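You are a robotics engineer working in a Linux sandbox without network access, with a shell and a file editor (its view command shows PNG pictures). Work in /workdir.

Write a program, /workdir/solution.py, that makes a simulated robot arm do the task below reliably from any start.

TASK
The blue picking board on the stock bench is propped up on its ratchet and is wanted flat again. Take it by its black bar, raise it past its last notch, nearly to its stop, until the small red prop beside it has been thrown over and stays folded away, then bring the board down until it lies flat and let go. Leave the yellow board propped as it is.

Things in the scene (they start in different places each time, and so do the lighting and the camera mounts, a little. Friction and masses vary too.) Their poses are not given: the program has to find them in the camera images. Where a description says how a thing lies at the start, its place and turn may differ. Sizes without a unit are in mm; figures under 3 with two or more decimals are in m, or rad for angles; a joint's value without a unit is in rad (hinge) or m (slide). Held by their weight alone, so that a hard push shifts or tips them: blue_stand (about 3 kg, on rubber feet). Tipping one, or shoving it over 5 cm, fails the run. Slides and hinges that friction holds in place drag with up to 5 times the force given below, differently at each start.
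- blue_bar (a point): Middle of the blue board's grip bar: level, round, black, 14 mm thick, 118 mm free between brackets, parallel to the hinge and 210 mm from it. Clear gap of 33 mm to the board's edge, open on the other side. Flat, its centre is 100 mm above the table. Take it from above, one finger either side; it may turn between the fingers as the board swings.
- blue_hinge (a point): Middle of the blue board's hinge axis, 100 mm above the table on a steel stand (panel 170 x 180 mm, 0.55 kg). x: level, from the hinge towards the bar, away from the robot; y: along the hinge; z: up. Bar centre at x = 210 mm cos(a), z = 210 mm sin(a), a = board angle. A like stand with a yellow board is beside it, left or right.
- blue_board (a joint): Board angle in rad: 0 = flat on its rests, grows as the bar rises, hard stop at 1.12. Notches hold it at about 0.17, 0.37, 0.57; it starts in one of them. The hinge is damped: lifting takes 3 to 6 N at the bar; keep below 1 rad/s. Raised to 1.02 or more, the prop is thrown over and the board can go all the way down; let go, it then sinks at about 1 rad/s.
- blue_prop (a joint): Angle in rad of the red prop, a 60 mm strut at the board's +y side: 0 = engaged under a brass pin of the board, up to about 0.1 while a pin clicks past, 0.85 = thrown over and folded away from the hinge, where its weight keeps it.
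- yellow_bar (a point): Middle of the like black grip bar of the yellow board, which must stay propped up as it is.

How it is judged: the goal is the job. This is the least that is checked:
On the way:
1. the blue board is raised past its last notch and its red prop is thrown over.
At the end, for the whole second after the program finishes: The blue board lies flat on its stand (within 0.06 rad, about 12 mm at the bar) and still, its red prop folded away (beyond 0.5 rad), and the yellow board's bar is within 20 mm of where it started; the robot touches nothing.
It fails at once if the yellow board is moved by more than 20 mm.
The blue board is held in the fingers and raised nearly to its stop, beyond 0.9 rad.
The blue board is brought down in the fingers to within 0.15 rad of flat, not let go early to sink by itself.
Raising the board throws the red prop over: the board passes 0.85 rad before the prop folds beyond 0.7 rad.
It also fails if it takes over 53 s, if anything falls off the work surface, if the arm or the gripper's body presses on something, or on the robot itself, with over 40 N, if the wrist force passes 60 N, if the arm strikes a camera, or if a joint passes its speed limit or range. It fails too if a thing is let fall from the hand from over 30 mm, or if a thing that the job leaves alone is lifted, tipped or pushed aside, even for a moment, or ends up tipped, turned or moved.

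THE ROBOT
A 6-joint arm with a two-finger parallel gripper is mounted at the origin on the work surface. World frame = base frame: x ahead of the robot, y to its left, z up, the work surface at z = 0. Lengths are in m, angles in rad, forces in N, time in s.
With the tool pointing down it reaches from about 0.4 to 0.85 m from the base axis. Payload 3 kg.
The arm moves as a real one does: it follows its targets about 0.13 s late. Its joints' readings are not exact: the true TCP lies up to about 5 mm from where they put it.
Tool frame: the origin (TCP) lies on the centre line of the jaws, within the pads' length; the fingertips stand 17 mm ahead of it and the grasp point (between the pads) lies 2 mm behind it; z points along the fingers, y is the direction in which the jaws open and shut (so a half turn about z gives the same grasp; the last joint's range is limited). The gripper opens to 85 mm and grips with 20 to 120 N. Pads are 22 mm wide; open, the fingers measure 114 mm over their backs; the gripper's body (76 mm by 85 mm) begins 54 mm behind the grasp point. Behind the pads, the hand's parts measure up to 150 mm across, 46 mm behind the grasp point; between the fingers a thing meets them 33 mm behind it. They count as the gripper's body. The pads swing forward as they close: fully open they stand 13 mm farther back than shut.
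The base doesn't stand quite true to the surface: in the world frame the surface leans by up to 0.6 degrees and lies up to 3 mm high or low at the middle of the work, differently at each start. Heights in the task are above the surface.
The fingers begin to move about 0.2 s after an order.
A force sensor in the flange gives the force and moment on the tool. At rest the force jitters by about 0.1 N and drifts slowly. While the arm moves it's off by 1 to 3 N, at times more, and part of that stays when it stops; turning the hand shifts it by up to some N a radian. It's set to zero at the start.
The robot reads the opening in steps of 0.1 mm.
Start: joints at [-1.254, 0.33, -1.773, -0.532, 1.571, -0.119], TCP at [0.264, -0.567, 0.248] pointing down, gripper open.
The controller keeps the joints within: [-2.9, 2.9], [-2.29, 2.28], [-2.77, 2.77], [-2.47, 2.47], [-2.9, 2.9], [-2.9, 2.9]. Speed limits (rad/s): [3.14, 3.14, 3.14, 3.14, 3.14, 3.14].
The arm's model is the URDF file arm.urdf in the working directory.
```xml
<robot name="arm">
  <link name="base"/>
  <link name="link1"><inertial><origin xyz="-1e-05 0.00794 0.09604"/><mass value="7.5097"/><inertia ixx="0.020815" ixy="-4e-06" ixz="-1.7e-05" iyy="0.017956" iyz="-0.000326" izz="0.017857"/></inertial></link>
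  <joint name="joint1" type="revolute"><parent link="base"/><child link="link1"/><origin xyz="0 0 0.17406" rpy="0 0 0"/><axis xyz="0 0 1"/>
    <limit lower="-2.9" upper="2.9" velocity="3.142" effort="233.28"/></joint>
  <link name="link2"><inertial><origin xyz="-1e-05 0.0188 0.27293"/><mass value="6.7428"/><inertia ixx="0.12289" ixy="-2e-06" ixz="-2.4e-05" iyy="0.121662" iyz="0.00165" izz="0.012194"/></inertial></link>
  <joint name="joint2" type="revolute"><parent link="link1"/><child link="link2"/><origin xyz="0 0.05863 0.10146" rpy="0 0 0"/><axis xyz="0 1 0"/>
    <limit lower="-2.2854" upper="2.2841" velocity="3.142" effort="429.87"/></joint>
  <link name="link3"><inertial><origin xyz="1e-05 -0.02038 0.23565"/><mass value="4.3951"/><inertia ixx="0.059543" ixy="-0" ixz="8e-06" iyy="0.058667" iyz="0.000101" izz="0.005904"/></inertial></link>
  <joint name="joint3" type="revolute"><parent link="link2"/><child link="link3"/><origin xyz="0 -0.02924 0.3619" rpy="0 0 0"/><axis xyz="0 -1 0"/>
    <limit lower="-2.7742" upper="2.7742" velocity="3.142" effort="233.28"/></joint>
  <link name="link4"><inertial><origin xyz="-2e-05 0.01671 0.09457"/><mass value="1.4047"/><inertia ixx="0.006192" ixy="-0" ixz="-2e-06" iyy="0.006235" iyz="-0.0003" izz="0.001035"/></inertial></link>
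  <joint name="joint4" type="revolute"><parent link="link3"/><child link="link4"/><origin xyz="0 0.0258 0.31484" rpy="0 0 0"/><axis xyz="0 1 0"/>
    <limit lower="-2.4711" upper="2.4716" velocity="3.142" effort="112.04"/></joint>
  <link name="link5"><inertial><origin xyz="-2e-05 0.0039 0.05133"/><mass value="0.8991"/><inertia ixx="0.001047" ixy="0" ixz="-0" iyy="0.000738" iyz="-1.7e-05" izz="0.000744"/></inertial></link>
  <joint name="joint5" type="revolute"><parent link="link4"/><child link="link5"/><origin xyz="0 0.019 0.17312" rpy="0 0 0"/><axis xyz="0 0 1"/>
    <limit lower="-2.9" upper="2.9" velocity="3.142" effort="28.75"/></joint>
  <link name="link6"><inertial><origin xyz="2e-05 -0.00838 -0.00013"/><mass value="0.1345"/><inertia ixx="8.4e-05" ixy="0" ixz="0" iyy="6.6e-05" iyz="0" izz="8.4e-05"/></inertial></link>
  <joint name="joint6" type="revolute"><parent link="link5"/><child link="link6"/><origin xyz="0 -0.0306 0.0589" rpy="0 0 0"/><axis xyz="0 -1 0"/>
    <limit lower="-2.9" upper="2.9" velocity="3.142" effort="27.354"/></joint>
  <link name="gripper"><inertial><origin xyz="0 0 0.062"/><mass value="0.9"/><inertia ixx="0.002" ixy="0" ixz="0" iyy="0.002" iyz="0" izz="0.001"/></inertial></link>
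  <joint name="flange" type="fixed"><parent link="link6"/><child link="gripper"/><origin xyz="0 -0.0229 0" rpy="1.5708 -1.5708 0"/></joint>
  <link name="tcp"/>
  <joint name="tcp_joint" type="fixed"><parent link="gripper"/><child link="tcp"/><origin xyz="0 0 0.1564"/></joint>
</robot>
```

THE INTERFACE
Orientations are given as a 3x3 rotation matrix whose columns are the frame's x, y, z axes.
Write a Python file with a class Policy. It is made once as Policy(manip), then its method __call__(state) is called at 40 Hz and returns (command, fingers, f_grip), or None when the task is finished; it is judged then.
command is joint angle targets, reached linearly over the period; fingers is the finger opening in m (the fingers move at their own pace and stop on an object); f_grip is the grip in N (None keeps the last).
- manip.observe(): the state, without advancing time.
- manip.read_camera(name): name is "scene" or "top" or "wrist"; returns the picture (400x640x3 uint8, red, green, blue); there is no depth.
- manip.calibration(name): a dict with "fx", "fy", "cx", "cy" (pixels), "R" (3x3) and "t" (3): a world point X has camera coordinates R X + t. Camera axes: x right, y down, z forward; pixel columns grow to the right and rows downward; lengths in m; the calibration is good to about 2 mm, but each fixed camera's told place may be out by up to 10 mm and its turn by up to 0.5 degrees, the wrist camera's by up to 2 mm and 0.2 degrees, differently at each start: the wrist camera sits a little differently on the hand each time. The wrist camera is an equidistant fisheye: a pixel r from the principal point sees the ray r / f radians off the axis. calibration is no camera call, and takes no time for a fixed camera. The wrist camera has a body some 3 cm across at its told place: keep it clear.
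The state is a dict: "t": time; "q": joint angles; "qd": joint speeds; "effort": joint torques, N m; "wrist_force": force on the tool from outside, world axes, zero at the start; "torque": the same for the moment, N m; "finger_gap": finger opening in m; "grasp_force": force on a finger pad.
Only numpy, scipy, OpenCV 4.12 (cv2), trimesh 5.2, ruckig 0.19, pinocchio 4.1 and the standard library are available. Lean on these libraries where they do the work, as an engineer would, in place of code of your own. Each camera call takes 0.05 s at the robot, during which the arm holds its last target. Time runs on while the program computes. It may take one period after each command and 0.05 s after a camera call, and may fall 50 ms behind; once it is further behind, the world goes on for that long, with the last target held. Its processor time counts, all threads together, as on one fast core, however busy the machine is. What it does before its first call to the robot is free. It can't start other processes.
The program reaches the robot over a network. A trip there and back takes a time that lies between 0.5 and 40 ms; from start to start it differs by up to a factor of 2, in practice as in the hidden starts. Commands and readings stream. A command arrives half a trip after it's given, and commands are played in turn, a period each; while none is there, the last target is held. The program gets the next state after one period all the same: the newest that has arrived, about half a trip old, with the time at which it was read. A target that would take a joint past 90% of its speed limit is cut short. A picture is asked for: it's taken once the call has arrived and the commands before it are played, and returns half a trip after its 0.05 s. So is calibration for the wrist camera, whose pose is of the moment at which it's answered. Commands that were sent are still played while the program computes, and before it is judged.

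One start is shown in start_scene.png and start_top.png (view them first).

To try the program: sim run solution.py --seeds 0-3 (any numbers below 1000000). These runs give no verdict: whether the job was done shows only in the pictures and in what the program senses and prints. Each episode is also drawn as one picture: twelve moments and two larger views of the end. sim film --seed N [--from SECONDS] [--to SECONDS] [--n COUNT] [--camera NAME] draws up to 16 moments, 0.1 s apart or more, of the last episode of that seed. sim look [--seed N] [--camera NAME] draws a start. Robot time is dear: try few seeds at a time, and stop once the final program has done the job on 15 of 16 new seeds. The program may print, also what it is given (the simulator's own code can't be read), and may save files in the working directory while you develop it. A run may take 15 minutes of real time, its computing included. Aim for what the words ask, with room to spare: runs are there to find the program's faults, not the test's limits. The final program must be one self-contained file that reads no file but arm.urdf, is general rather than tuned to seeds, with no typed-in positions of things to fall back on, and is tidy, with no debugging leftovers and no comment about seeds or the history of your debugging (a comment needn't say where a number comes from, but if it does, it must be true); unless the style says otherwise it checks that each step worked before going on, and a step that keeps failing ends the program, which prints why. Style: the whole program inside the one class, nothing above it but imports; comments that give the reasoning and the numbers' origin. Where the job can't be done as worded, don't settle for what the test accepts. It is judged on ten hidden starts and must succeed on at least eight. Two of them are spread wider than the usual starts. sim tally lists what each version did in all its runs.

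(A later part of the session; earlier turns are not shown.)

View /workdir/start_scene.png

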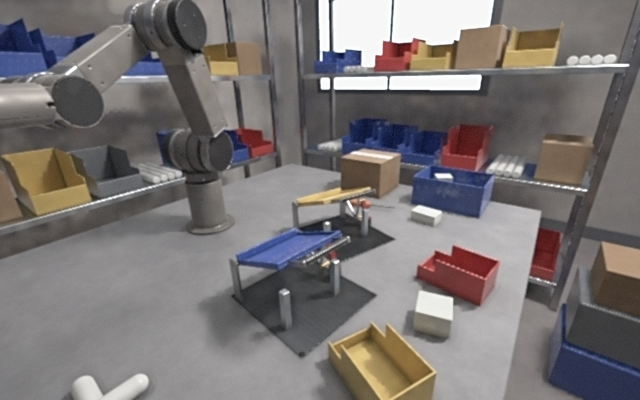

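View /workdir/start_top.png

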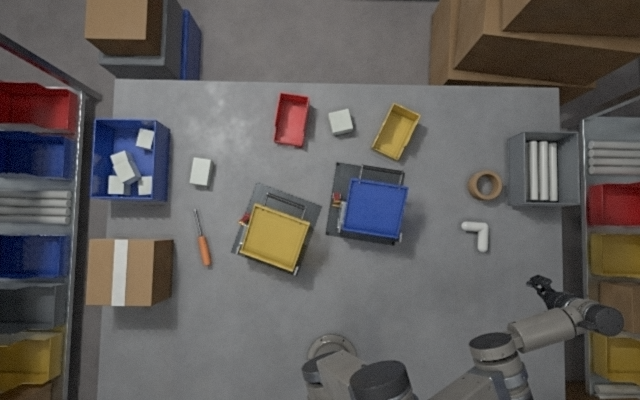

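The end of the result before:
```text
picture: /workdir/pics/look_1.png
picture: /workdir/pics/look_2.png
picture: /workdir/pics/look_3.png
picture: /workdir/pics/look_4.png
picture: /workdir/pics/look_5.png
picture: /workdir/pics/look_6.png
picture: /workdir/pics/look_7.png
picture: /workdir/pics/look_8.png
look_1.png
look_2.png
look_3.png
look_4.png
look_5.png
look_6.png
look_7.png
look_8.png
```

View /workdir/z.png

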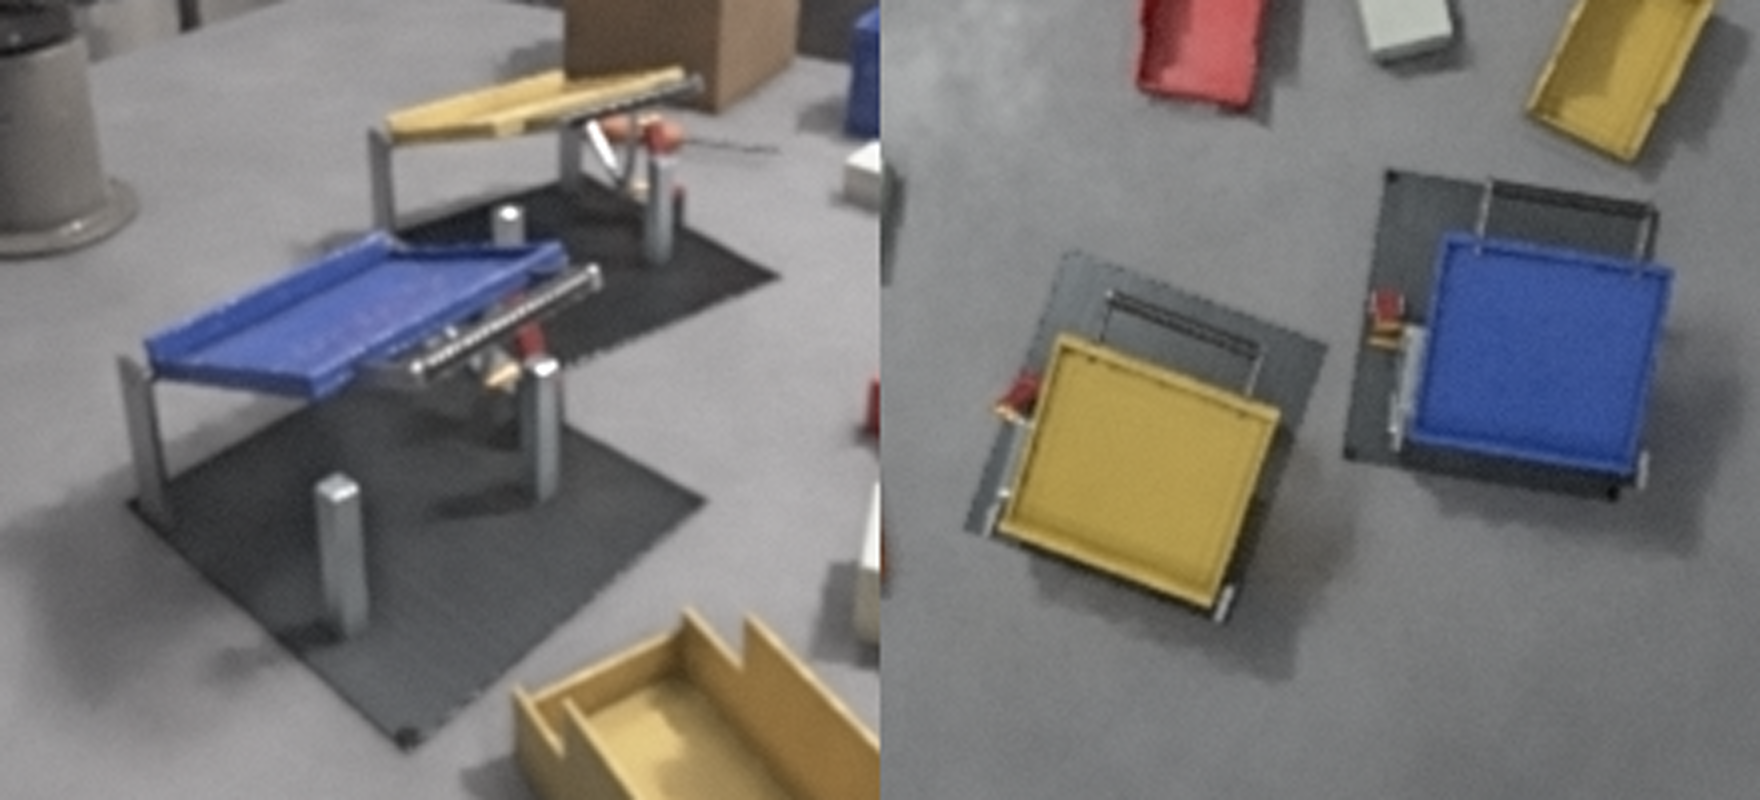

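```bash
cd /workdir; python -c "
import cv2
I=[cv2.imread(f'pics/look_{i}.png') for i in range(1,9)]
print([i.shape for i in I])
I=[cv2.resize(i,(640,400)) for i in I]
cv2.imwrite('z.png',cv2.vconcat([cv2.hconcat(I[i:i+2]) for i in range(0,8,2)]))"
```

View /workdir/z.png

```text
[(400, 640, 3), (400, 640, 3), (400, 640, 3), (400, 640, 3), (400, 640, 3), (400, 640, 3), (400, 640, 3), (400, 640, 3)]
```

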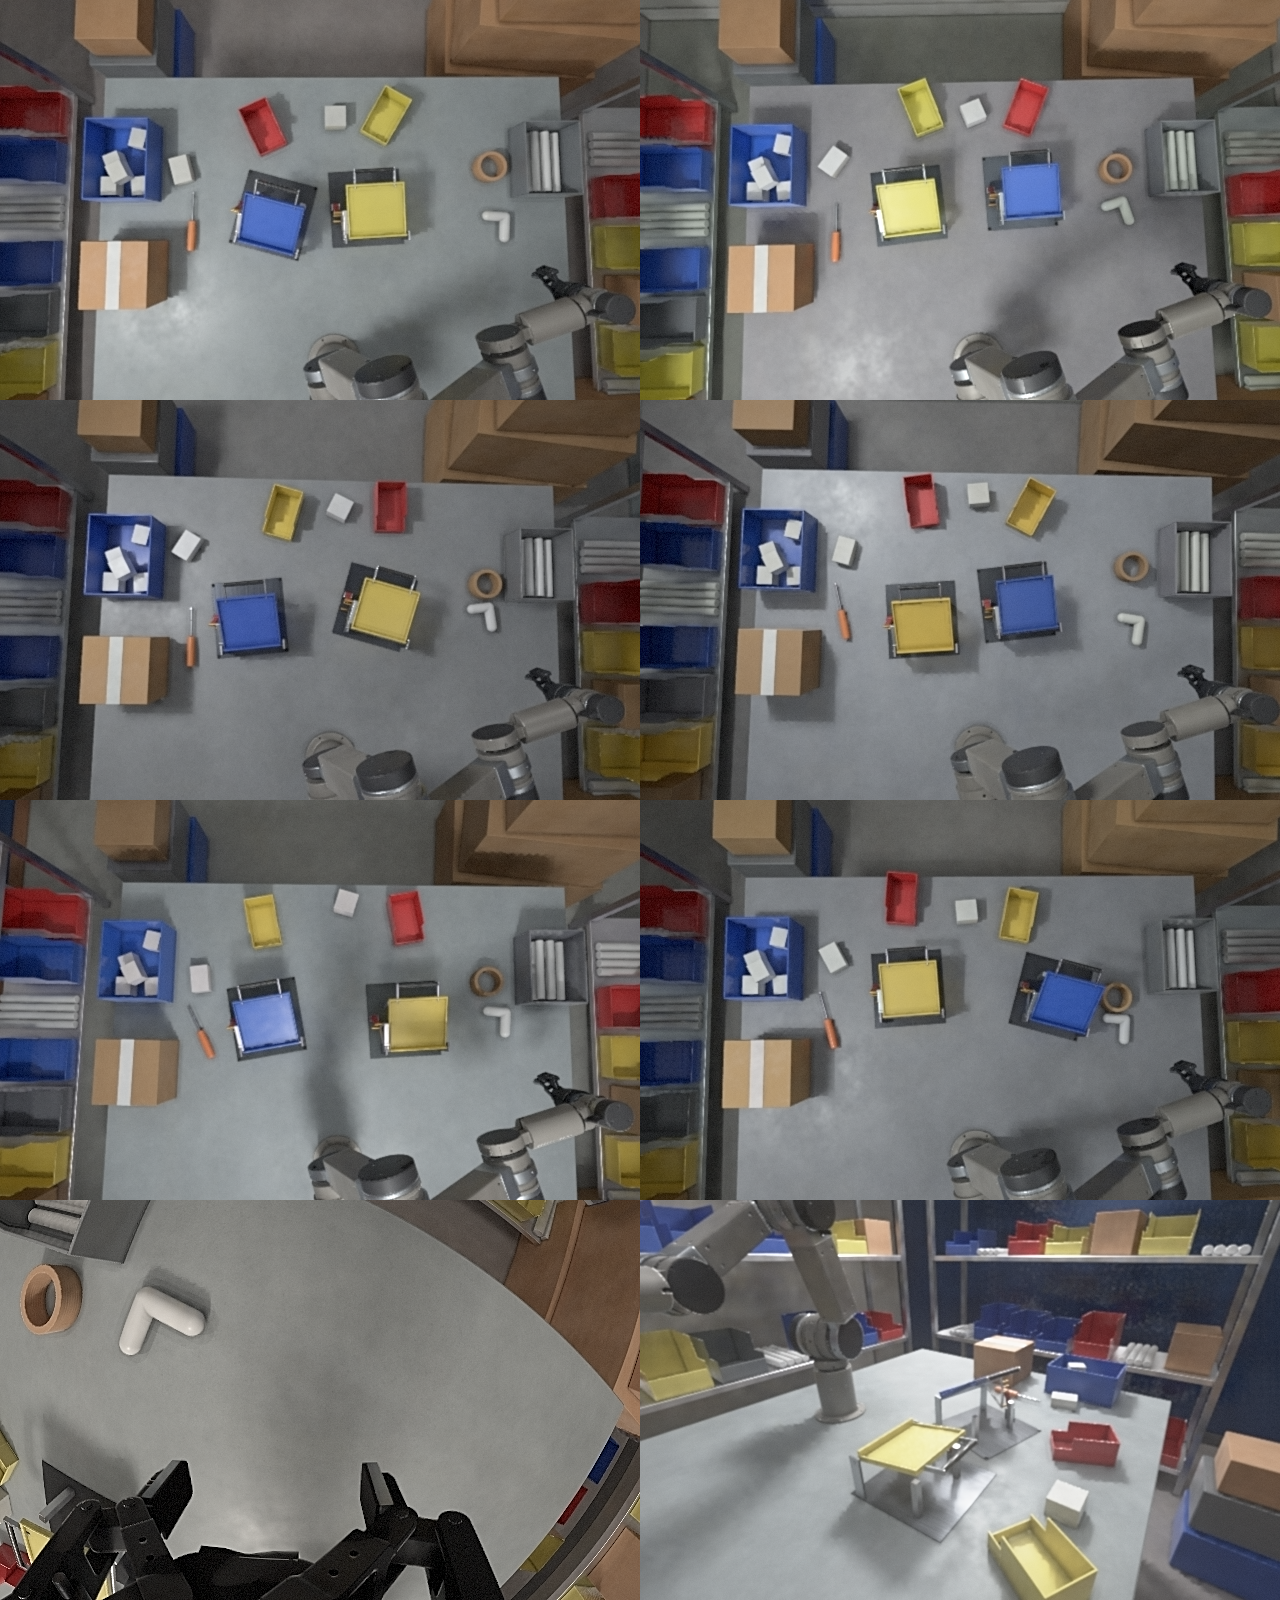

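```bash
cd /workdir; cat > probe.py <<'E'
import numpy as np, pinocchio as pin, pickle
class Policy:
    def __init__(s,m):
        np.set_printoptions(precision=4,suppress=True)
        M=pin.buildModelFromUrdf('arm.urdf');D=M.createData()
        st=m.observe();print(st)
        pin.framesForwardKinematics(M,D,np.array(st['q']));T=D.oMf[M.getFrameId('tcp')];print(T)
        C={}
        for n in('scene','top','wrist'):
            c=m.calibration(n);C[n]=c;print(n,c);R=np.array(c['R']);p=-R.T@np.array(c['t']);print('pos',p)
        print('in tool',T.rotation.T@(p-T.translation),T.rotation.T@R.T)
        pickle.dump(C,open('cal0.pkl','wb'))
    def __call__(s,st): return None
E
sim run probe.py --seeds 0
```

```text
seed 0: ran (1.33 s)
  peaks (forces smoothed over 0.04 s; joint_speed as a share of its limit): {'wrist_N': 0.03, 'joint_speed': 0.0}
  printed:
    {'t': 0.0, 'q': array([-1.254 ,  0.3304, -1.7733, -0.5317,  1.5708, -0.119 ]), 'qd': array([ 0.0012, -0.0007, -0.0025, -0.0008, -0.002 , -0.0002]), 'effort': array([ -0.0653, -37.434 ,  22.9978,  -5.6762,  -0.0109,   0.0157]), 'wrist_force': array([0., 0., 0.]), 'torque': array([-0.0001, -0.0012,  0.0007]), 'grasp_force': 0.0, 'finger_gap': 0.08540400000000001}
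      R =
        0.422179    -0.906512 -0.000360597
       -0.906512    -0.422179   0.00112552
     -0.00117253 -0.000148284    -0.999999
      p =  0.263778 -0.566373  0.247738
    
    scene {'fx': 303.20728130735336, 'fy': 303.20728130735336, 'cx': 324.213099304215, 'cy': 201.31835243669533, 'R': array([[ 0.8228,  0.5683,  0.0045],
           [ 0.2401, -0.3406, -0.909 ],
           [-0.515 ,  0.749 , -0.4167]]), 't': array([-0.4445,  0.0534,  1.0967])}
    pos [ 0.9177 -0.5507  0.5076]
    top {'fx': 380.9346840031533, 'fy': 380.9346840031533, 'cx': 320.2411244956278, 'cy': 204.23989455932752, 'R': array([[-0.0102, -0.9999, -0.0037],
           [-0.9974,  0.0104, -0.0719],
           [ 0.072 ,  0.003 , -0.9974]]), 't': array([0.0504, 0.5238, 1.2757])}
    pos [0.4312 0.0411 1.3103]
    wrist {'fx': 309.70691628693146, 'fy': 309.70691628693146, 'cx': 314.2434331441506, 'cy': 204.9890819657447, 'R': array([[-0.9068, -0.4215, -0.0008],
           [-0.4021,  0.8645,  0.3014],
           [-0.1264,  0.2736, -0.9535]]), 't': array([-0.0203,  0.5567,  0.568 ])}
    pos [ 0.2772 -0.6453  0.3738]
    in tool [ 0.0771  0.0211 -0.1261] [[-0.0007 -0.9539 -0.3003]
     [ 1.     -0.0005 -0.0008]
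     [ 0.0006 -0.3003  0.9539]]
1 run
```

```bash
cd /workdir; mkdir -p d; cat > probe.py <<'E'
import numpy as np, pinocchio as pin, pickle, cv2, time
from scipy.spatial.transform import Rotation as Ro
class Policy:
    def __init__(s,m):
        s.m=m;s.M=pin.buildModelFromUrdf('arm.urdf');s.D=s.M.createData();s.f=s.M.getFrameId('tcp');s.g=s.run()
    def __call__(s,st):
        s.st=st;return next(s.g,None)
    def ik(s,p,R,q):
        q=q.copy()
        for i in range(100):
            pin.framesForwardKinematics(s.M,s.D,q);T=s.D.oMf[s.f]
            e=np.r_[p-T.translation,pin.log3(R@T.rotation.T)]
            if np.linalg.norm(e)<1e-6:break
            J=pin.computeFrameJacobian(s.M,s.D,q,s.f,pin.LOCAL_WORLD_ALIGNED)
            d=J.T@np.linalg.solve(J@J.T+1e-4*np.eye(6),e);q+=d*min(1,.3/abs(d).max())
        return q
    def go(s,p,R):
        q=s.ik(p,R,s.q);print(p,q);n=int(40*max(1,abs(q-s.q).max()*1.3))
        for u in np.linspace(0,1,n):
            yield s.q+(q-s.q)*(10*u**3-15*u**4+6*u**5),.085,None
        s.q=q
        for i in range(20):yield q,.085,None
    def run(s):
        s.q=np.array(s.st['q']);out=[]
        for n in('top','scene'):out.append((n,s.m.read_camera(n),s.m.calibration(n),s.q))
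        _,im,c,_=out[0]
        h=cv2.cvtColor(im,cv2.COLOR_RGB2HSV);k=cv2.inRange(h,(100,90,50),(130,255,255))
        best=None
        for ct in cv2.findContours(k,0,1)[0]:
            if cv2.contourArea(ct)<1500:continue
            u=ct[:,0];d=np.c_[(u[:,0]-c['cx'])/c['fx'],(u[:,1]-c['cy'])/c['fy'],np.ones(len(u))]@c['R'];o=-c['R'].T@c['t']
            P=o+d*((.14-o[2])/d[:,2])[:,None];r=cv2.minAreaRect(P[:,:2].astype('f'));print(r)
            if abs(r[0][1])<.45 and .2<r[0][0]<.8:best=r
        yaw=np.radians((best[2]+45)%90-45);Rz=Ro.from_euler('z',yaw).as_matrix();c0=np.r_[best[0],0]
        R0=np.array([[0,1,0],[1,0,0],[0,0,-1.]])
        for off,rot in [((0.03,0,.36),0),((0.03,-.08,.33),0),((0.11,0,.27),0),((0.03,.10,.30),0),((0.16,-.03,.30),0),((-.03,-.03,.33),0)]:
            yield from s.go(c0+Rz@np.array(off),Rz@R0)
            out.append(('wrist',s.m.read_camera('wrist'),s.m.calibration('wrist'),np.array(s.st['q'])))
        pickle.dump((out,c0,yaw),open('d/p_%.3f_%.3f.pkl'%tuple(c0[:2]),'wb'))
E
sim run probe.py --seeds 0-1; ls d; python -c "
import pickle,glob,cv2
for i,f in enumerate(sorted(glob.glob('d/p_*'))):
    o=pickle.load(open(f,'rb'))[0];I=[x[1][...,::-1] for x in o[2:]]
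    cv2.imwrite(f'z{i}.png',cv2.vconcat([cv2.hconcat(I[i:i+2]) for i in range(0,6,2)]))"
```

View /workdir/z0.png

View /workdir/z1.png

```text
seed 0: ran (12.14 s)
  peaks (forces smoothed over 0.04 s; joint_speed as a share of its limit): {'wrist_N': 1.53, 'joint_speed': 0.46}
  printed:
    ((0.34565889835357666, 0.9324501156806946), (0.13272909820079803, 0.18830324709415436), 1.3854494094848633)
    ((0.460014283657074, 0.19761988520622253), (0.20820492506027222, 0.16271275281906128), 74.80909729003906)
    ((0.6678861975669861, 0.9411852359771729), (0.21686908602714539, 0.1368960291147232), 86.01698303222656)
    ((0.6675007343292236, 0.662472665309906), (0.2549857199192047, 0.2644389569759369), 89.34972381591797)
    [0.48896603 0.18975881 0.36      ] [ 0.22826416 -0.05650535 -1.84156329 -0.21426484  1.57079459 -1.07740457]
    [0.46800315 0.11255416 0.33      ] [ 0.0812698  -0.15879179 -2.02934299 -0.29975837  1.57079509 -1.22439894]
    [0.56617068 0.16879593 0.27      ] [ 0.16383758  0.21409084 -1.8506216  -0.49391945  1.5707948  -1.14183115]
    [0.51516962 0.28626462 0.3       ] [ 0.3809698   0.17342935 -1.79560127 -0.3982375   1.57079411 -0.92469891]
    [0.6065625  0.12674239 0.3       ] [ 0.08597392  0.25275854 -1.69544418 -0.37740985  1.57079506 -1.21969481]
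    [0.42320146 0.17652922 0.33      ] [ 0.23267512 -0.22789301 -2.08251152 -0.28382543  1.57079457 -1.07299361]
seed 1: ran (12.43 s)
  peaks (forces smoothed over 0.04 s; joint_speed as a share of its limit): {'wrist_N': 1.29, 'joint_speed': 0.46}
  printed:
    ((0.3209770917892456, 0.9523519277572632), (0.14088939130306244, 0.21453985571861267), 1.8564203977584839)
    ((0.5482739210128784, -0.15506692230701447), (0.18828308582305908, 0.17616423964500427), 89.77238464355469)
    ((0.6449719071388245, 0.9609246850013733), (0.23663845658302307, 0.14242129027843475), 87.13784790039062)
    ((0.649721622467041, 0.6714461445808411), (0.25014835596084595, 0.2586922347545624), 88.9789810180664)
    [ 0.57827368 -0.1551861   0.36      ] [-0.38641434  0.14902322 -1.62488833 -0.20311878  1.5707977  -1.9532417 ]
    [ 0.57795587 -0.23518547  0.33      ] [-0.50564409  0.23725195 -1.61478507 -0.28124397  1.57079809 -2.07247145]
    [ 0.65827305 -0.15550391  0.27      ] [-0.3418838   0.43070579 -1.54653031 -0.40644353  1.57079757 -1.90871119]
    [ 0.57867095 -0.05518689  0.3       ] [-0.22305841  0.15214176 -1.82119386 -0.40254288  1.57079713 -1.78988577]
    [ 0.70815348 -0.18570231  0.3       ] [-0.35797331  0.55328811 -1.25321894 -0.23571424  1.5707976  -1.92480068]
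    [ 0.51815498 -0.18494751  0.33      ] [-0.4781001   0.03783003 -1.84702845 -0.31406542  1.570798   -2.04492747]
seed 0 drawn, picture: /workdir/pics/film_3_0.png
seed 1 drawn, picture: /workdir/pics/film_3_1.png
2 run
p_0.460_0.198.pkl
p_0.548_-0.155.pkl
```

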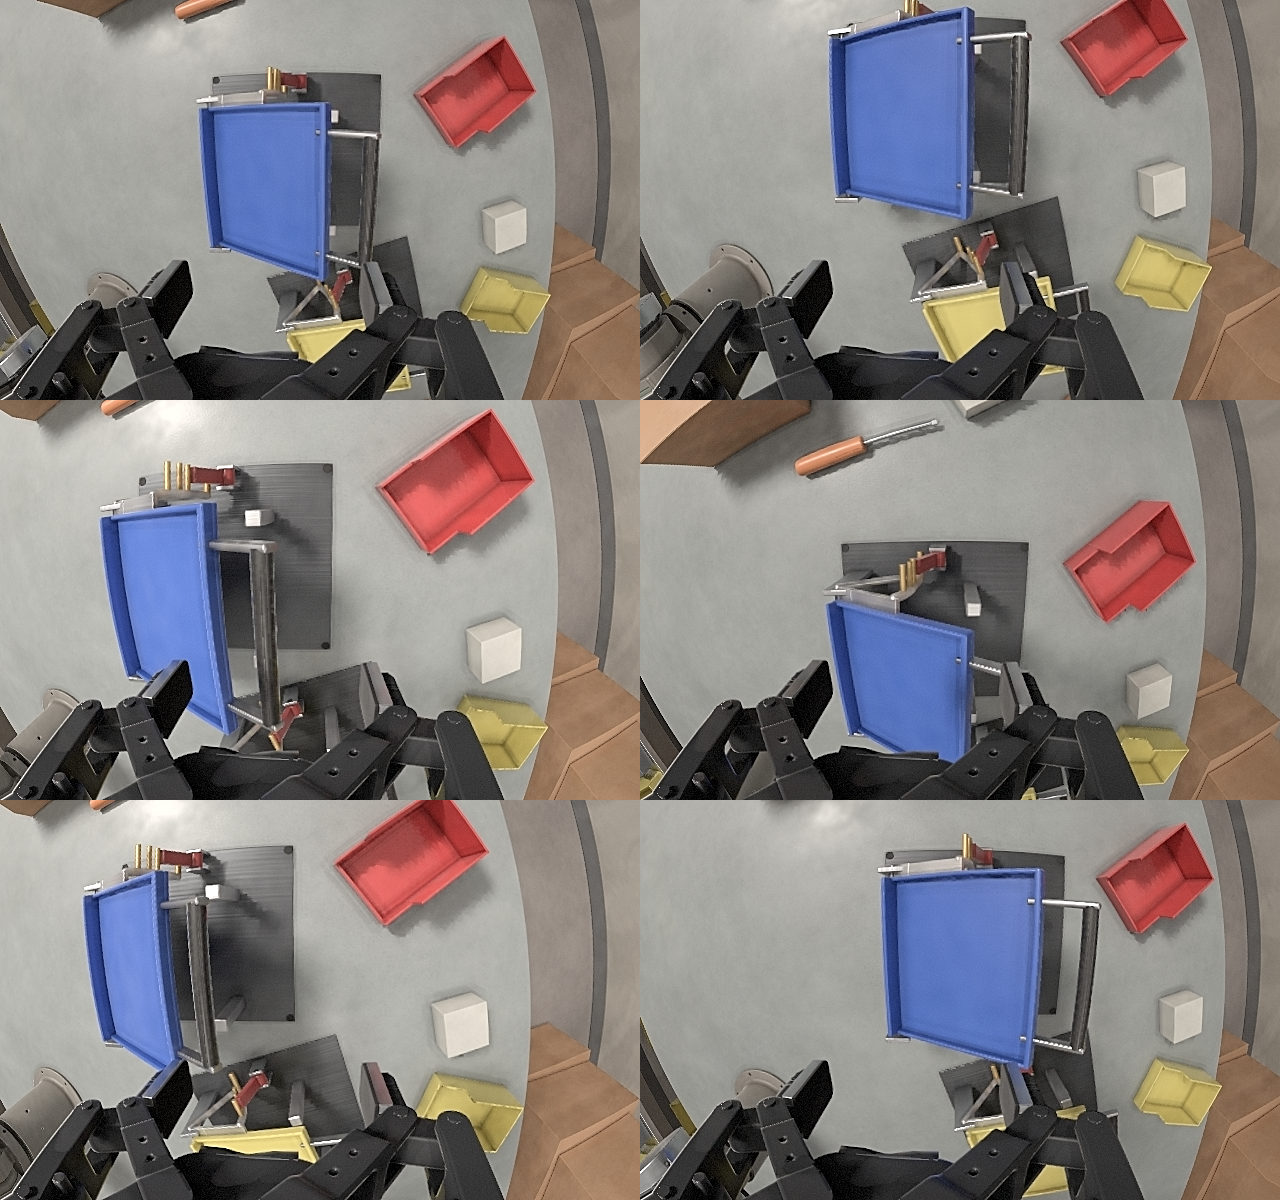

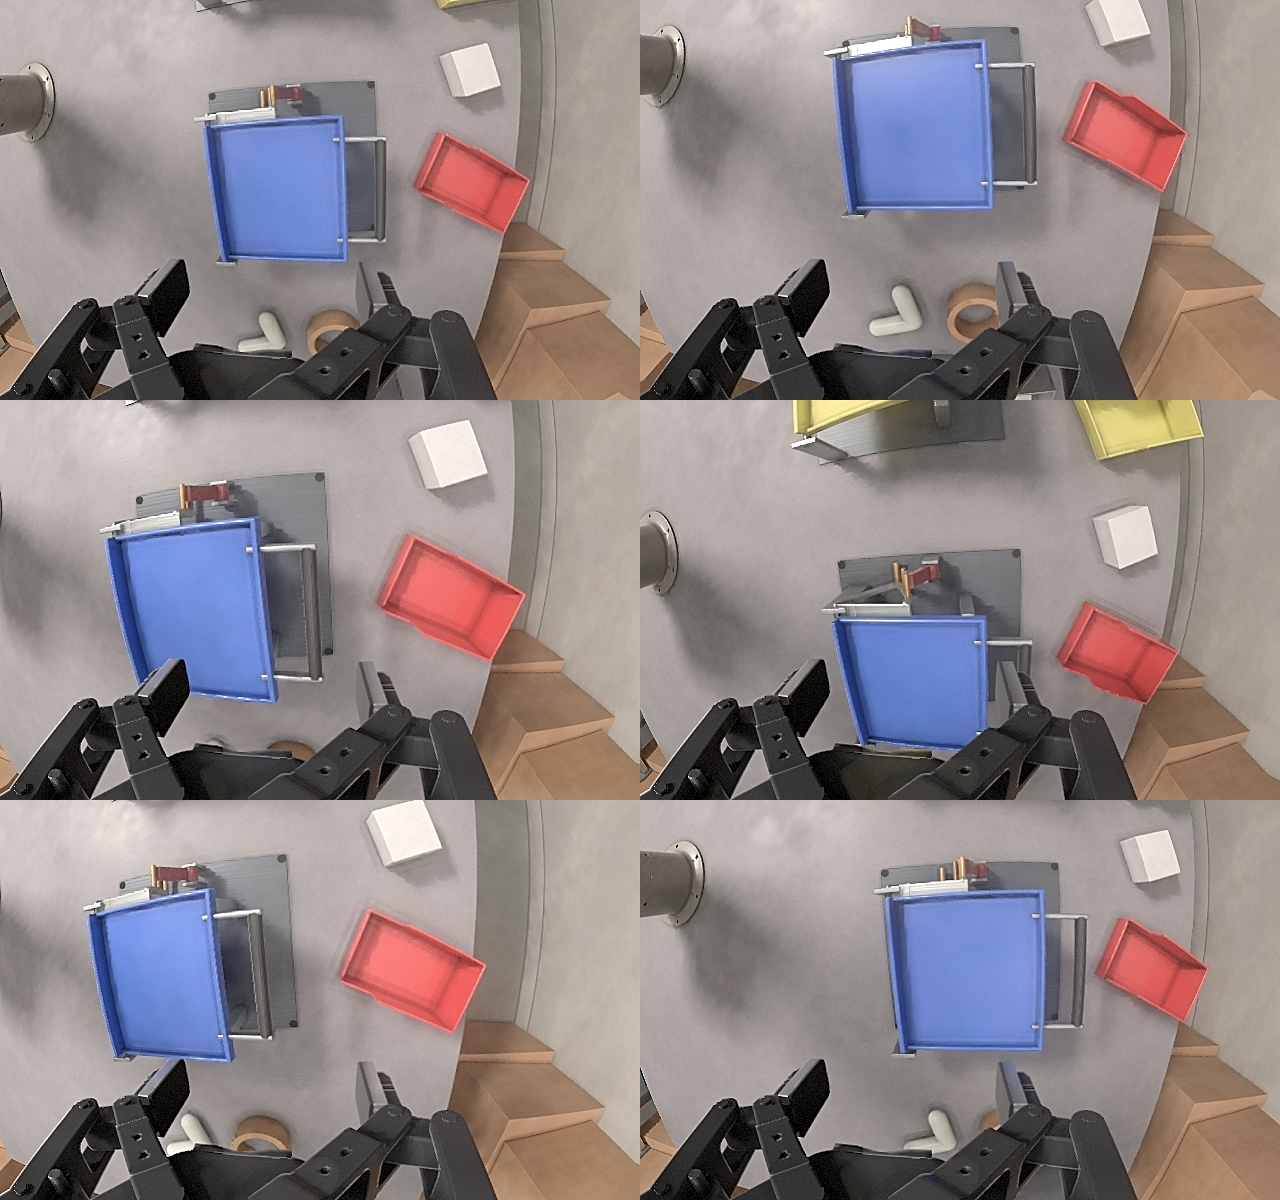

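```bash
cd /workdir; cat > fit.py <<'E'
import numpy as np,cv2,pickle,glob
from scipy.optimize import least_squares
from scipy.spatial import ConvexHull
from scipy.spatial.transform import Rotation as Ro
np.set_printoptions(precision=4,suppress=True)
def rays(u,c,fish):
    n=(u-[c['cx'],c['cy']])/[c['fx'],c['fy']]
    if fish:
        r=np.linalg.norm(n,axis=1,keepdims=True);n=n*np.tan(r)/r
    d=np.c_[n,np.ones(len(n))];return d/np.linalg.norm(d,axis=1,keepdims=True)
def proj(P,c):
    X=P@c['R'].T+c['t'];r=np.linalg.norm(X[:,:2],axis=1);return X[:,:2]*(np.arctan2(r,X[:,2])/r)[:,None]*c['fx']+[c['cx'],c['cy']]
def W(P,p):
    return Ro.from_euler('ZY',[p[3],-p[4]]).apply(P)+p[:3]
def verts(s):
    x0,x1,w,z0,z1,z2=s
    return np.array([(x,y,z) for y in(-w,w) for x,z in[(x0,z0),(x1,z0),(x1,z1),(x0,z2),(x0+.005,z2)]])
def res(p,s,V):
    o=[]
    for d,c in V:
        X=W(verts(s),p)@c['R'].T+c['t'];h=X[ConvexHull(X[:,:2]/X[:,2:]).vertices]
        n=np.cross(np.roll(h,-1,0),h);n/=np.linalg.norm(n,axis=1,keepdims=True)
        o.append((d@n.T).max(1)*c['fx']+.5)
    return np.concatenate(o)
if __name__=='__main__':
  for i,f in enumerate(sorted(glob.glob('d/p_*'))):
    o,c0,yaw=pickle.load(open(f,'rb'));V=[]
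    for n,im,c,q in o[2:]:
        h=cv2.cvtColor(im,cv2.COLOR_RGB2HSV);k=cv2.inRange(h,(100,80,40),(130,255,255))
        u=max(cv2.findContours(k,0,1)[0],key=cv2.contourArea)[:,0].astype(float);u=u[u[:,1]<255]
        V.append((rays(u,c,1),c))
    p=np.r_[c0[:2]-.08*np.array([np.cos(yaw),np.sin(yaw)]),.1,yaw,.37];s=np.array([0,.17,.09,-.005,.01,.02])
    r=least_squares(lambda x:res(x[:5],x[5:],V).tolist()+[(x[6]-.17)*1e5,(x[2]-.1)*1e5],np.r_[p,s],loss='soft_l1',f_scale=.5,x_scale=.01)
    print(r.x,np.median(abs(r.fun)));p=r.x[:5];s=r.x[5:]
    I=[]
    for n,im,c,q in o[2:]:
        im=cv2.resize(im[...,::-1],None,fx=2,fy=2,interpolation=cv2.INTER_CUBIC)
        for u in proj(W(np.r_[verts(s),[(.21,y,0) for y in np.linspace(-.059,.059,9)],[(0,-.1,0),(0,.1,0)]],p),c):cv2.circle(im,tuple((u*2+.5).round().astype(int)),2,(0,255,0),-1)
        I.append(im[:660,150:1000])
    cv2.imwrite(f'z{i}.png',cv2.vconcat([cv2.hconcat(I[i:i+2]) for i in range(0,6,2)]))
E
python fit.py
```

View /workdir/z0.png

```text
[ 0.3841  0.2144  0.1    -0.2647  0.4179  0.0032  0.17    0.088   0.0289
  0.0388  0.0146] 0.5382282324583487
[ 0.4701 -0.1814  0.1     0.055   0.1226  0.0022  0.17    0.0878  0.01
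  0.0227  0.0244] 0.6845902690925938
```

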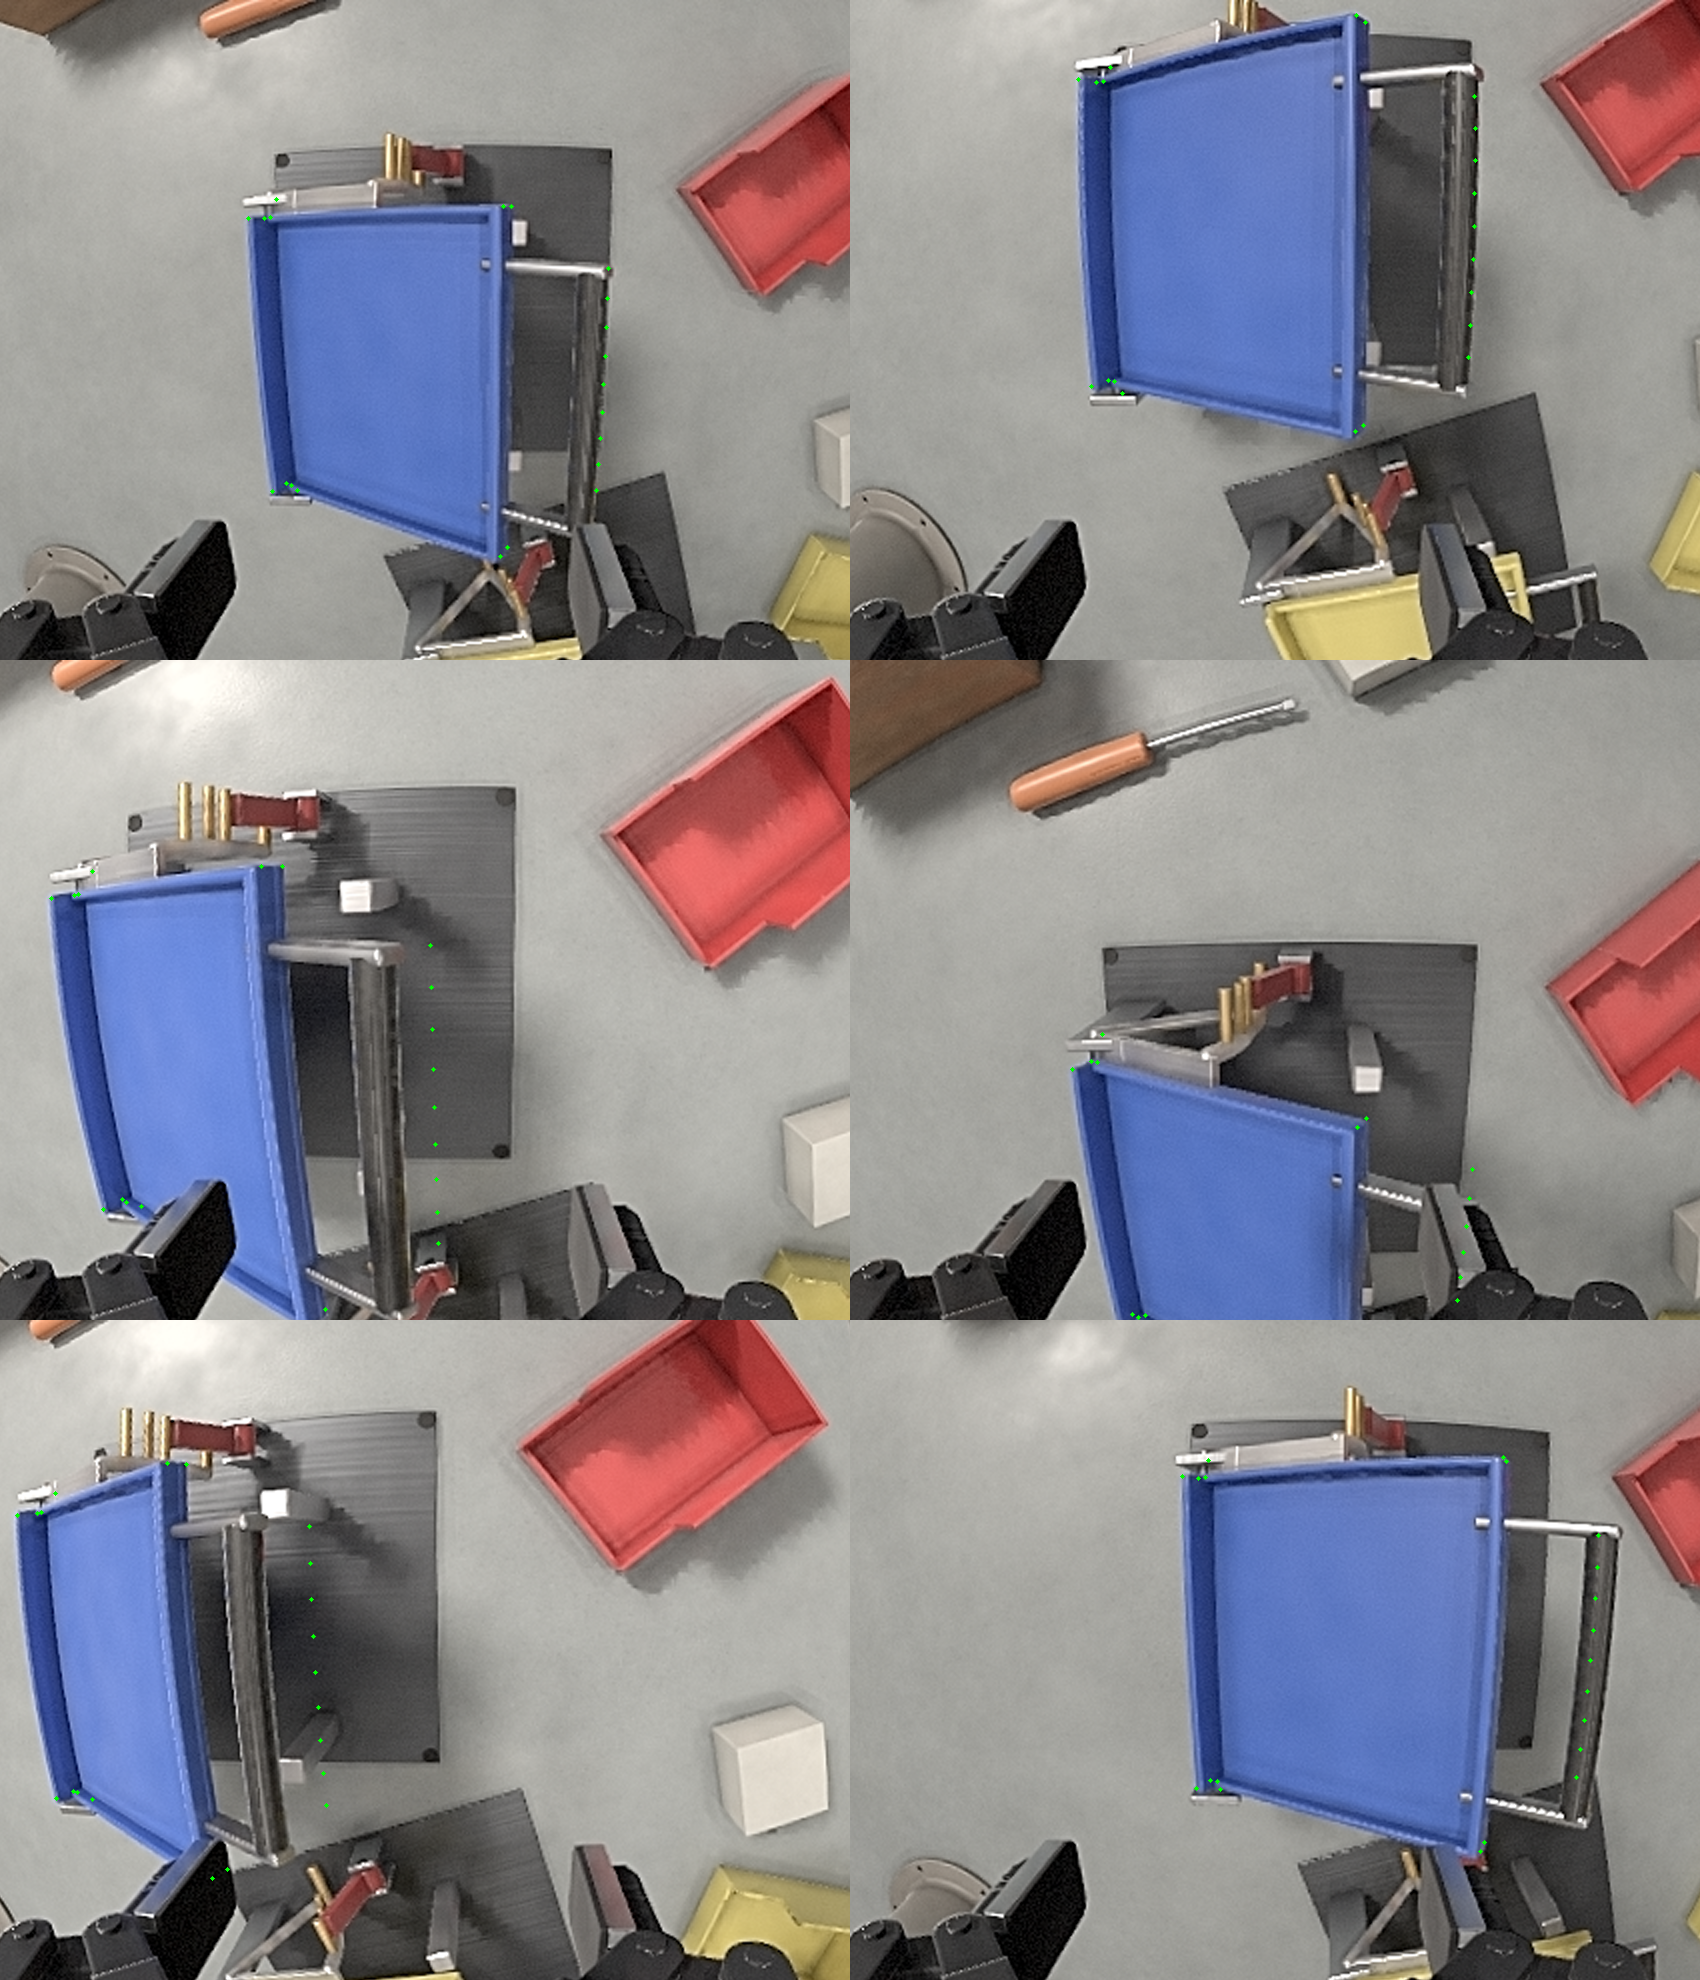

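```bash
cd /workdir; cat > fit2.py <<'E'
from fit import *
import itertools
def boxes(s):
    x0,x1,w,z0,z1,z2=s
    return [np.array(list(itertools.product(*b))) for b in[((x0,x1),(-w,w),(z0,z1)),((x0,x0+.005),(-w,w),(z0,z2))]]
def res(p,s,V):
    o=[]
    for d,c in V:
      e=[]
      for b in boxes(s):
        X=W(b,p)@c['R'].T+c['t'];h=X[ConvexHull(X[:,:2]/X[:,2:]).vertices]
        n=np.cross(np.roll(h,-1,0),h);n/=np.linalg.norm(n,axis=1,keepdims=True)
        e.append((d@n.T).max(1)*c['fx']+.5)
      o.append(np.min(e,0))
    return np.concatenate(o)
VV=[];O=[];P=[]
for i,f in enumerate(sorted(glob.glob('d/p_*'))):
    o,c0,yaw=pickle.load(open(f,'rb'));V=[]
    for n,im,c,q in o[2:]:
        h=cv2.cvtColor(im,cv2.COLOR_RGB2HSV);k=cv2.inRange(h,(100,80,40),(130,255,255))
        u=max(cv2.findContours(k,0,1)[0],key=cv2.contourArea)[:,0].astype(float);u=u[u[:,1]<255]
        V.append((rays(u,c,1),c))
    VV.append(V);O.append(o);P.append(np.r_[c0[:2]-.08*np.array([np.cos(yaw),np.sin(yaw)]),.1,yaw,[.57,.17][i]])
s=np.array([0,.17,.09,-.005,.01,.02])
r=least_squares(lambda x:np.r_[res(x[:5],x[10:],VV[0]),res(x[5:10],x[10:],VV[1]),(x[11]-.17)*1e5,(x[13]+.004)*1e5,(x[4]+x[9]-.74)*1e4],np.r_[P[0],P[1],s],loss='soft_l1',f_scale=.5,x_scale=.01)
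print(r.x,np.median(abs(r.fun)));s=r.x[10:]
for i in(0,1):
    p=r.x[5*i:5*i+5];o=O[i]
    for sub in([0],[1],[4],[5],[0,4],[0,1],[4,5],[0,4,5]):
        rr=least_squares(lambda x:res(x,s,[VV[i][j] for j in sub]),P[i],loss='soft_l1',f_scale=.5,x_scale=.01);print(sub,rr.x,W(np.array([.21,0,0]),rr.x),np.median(abs(rr.fun)))
    I=[]
    for n,im,c,q in o[2:]:
        im=cv2.resize(im[...,::-1],None,fx=2,fy=2,interpolation=cv2.INTER_CUBIC)
        for u in proj(W(np.r_[np.vstack(boxes(s)),[(.21,y,0) for y in np.linspace(-.059,.059,9)],[(0,-.1,0),(0,.1,0)]],p),c):cv2.circle(im,tuple((u*2+.5).round().astype(int)),2,(0,255,0),-1)
        I.append(im[:660,150:1000])
    cv2.imwrite(f'z{i}.png',cv2.vconcat([cv2.hconcat(I[i:i+2]) for i in range(0,6,2)]))
E
python fit2.py
```

View /workdir/z0.png

```text
[ 0.382   0.214   0.1086 -0.2659  0.5659  0.4696 -0.1828  0.1059  0.0572
  0.1741  0.0043  0.17    0.0892 -0.004   0.0074  0.02  ] 0.512793170684154
[0] [ 0.3832  0.2144  0.1105 -0.2686  0.5868] [0.5518 0.168  0.2267] 0.43617105072302814
[1] [ 0.383   0.2139  0.1089 -0.2698  0.5724] [0.5531 0.1668 0.2227] 0.2715442159825484
[4] [ 0.3818  0.2138  0.1089 -0.2642  0.563 ] [0.5533 0.1674 0.221 ] 0.29369390585601746
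[5] [ 0.3826  0.214   0.1079 -0.267   0.5869] [0.5513 0.1678 0.2242] 0.322763888918441
[0, 4] [ 0.3815  0.2143  0.1082 -0.2658  0.5629] [0.5529 0.1677 0.2203] 0.36342349808498653
[0, 1] [ 0.3827  0.214   0.1089 -0.2687  0.5727] [0.5528 0.1672 0.2227] 0.44004483820292184
[4, 5] [ 0.3818  0.214   0.1082 -0.2656  0.5652] [0.5529 0.1675 0.2207] 0.38546236686711643
[0, 4, 5] [ 0.3818  0.2142  0.1082 -0.2662  0.5656] [0.5528 0.1675 0.2207] 0.4047638466672303
[0] [ 0.469  -0.1829  0.1174  0.0542 -0.0551] [ 0.6784 -0.1716  0.1059] 0.3880661299644159
[1] [ 0.4696 -0.1827  0.1053  0.0525  0.1603] [ 0.6767 -0.1718  0.1388] 0.31582758104031206
[4] [ 0.4678 -0.1821  0.1046  0.0505  0.1539] [ 0.675  -0.1716  0.1367] 0.3876945381027005
[5] [ 0.4694 -0.182   0.1078  0.0555  0.1661] [ 0.6762 -0.1705  0.1425] 0.6255451726866688
[0, 4] [ 0.4694 -0.1824  0.106   0.0522  0.1686] [ 0.6762 -0.1716  0.1412] 0.4163437879122161
[0, 1] [ 0.4695 -0.1828  0.1057  0.0536  0.1575] [ 0.6766 -0.1717  0.1387] 0.3573003318159865
[4, 5] [ 0.4695 -0.1822  0.1064  0.053   0.1693] [ 0.6762 -0.1712  0.1417] 0.5452119995944125
[0, 4, 5] [ 0.4695 -0.1824  0.1063  0.0538  0.1695] [ 0.6762 -0.1712  0.1417] 0.5015552937030036
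```

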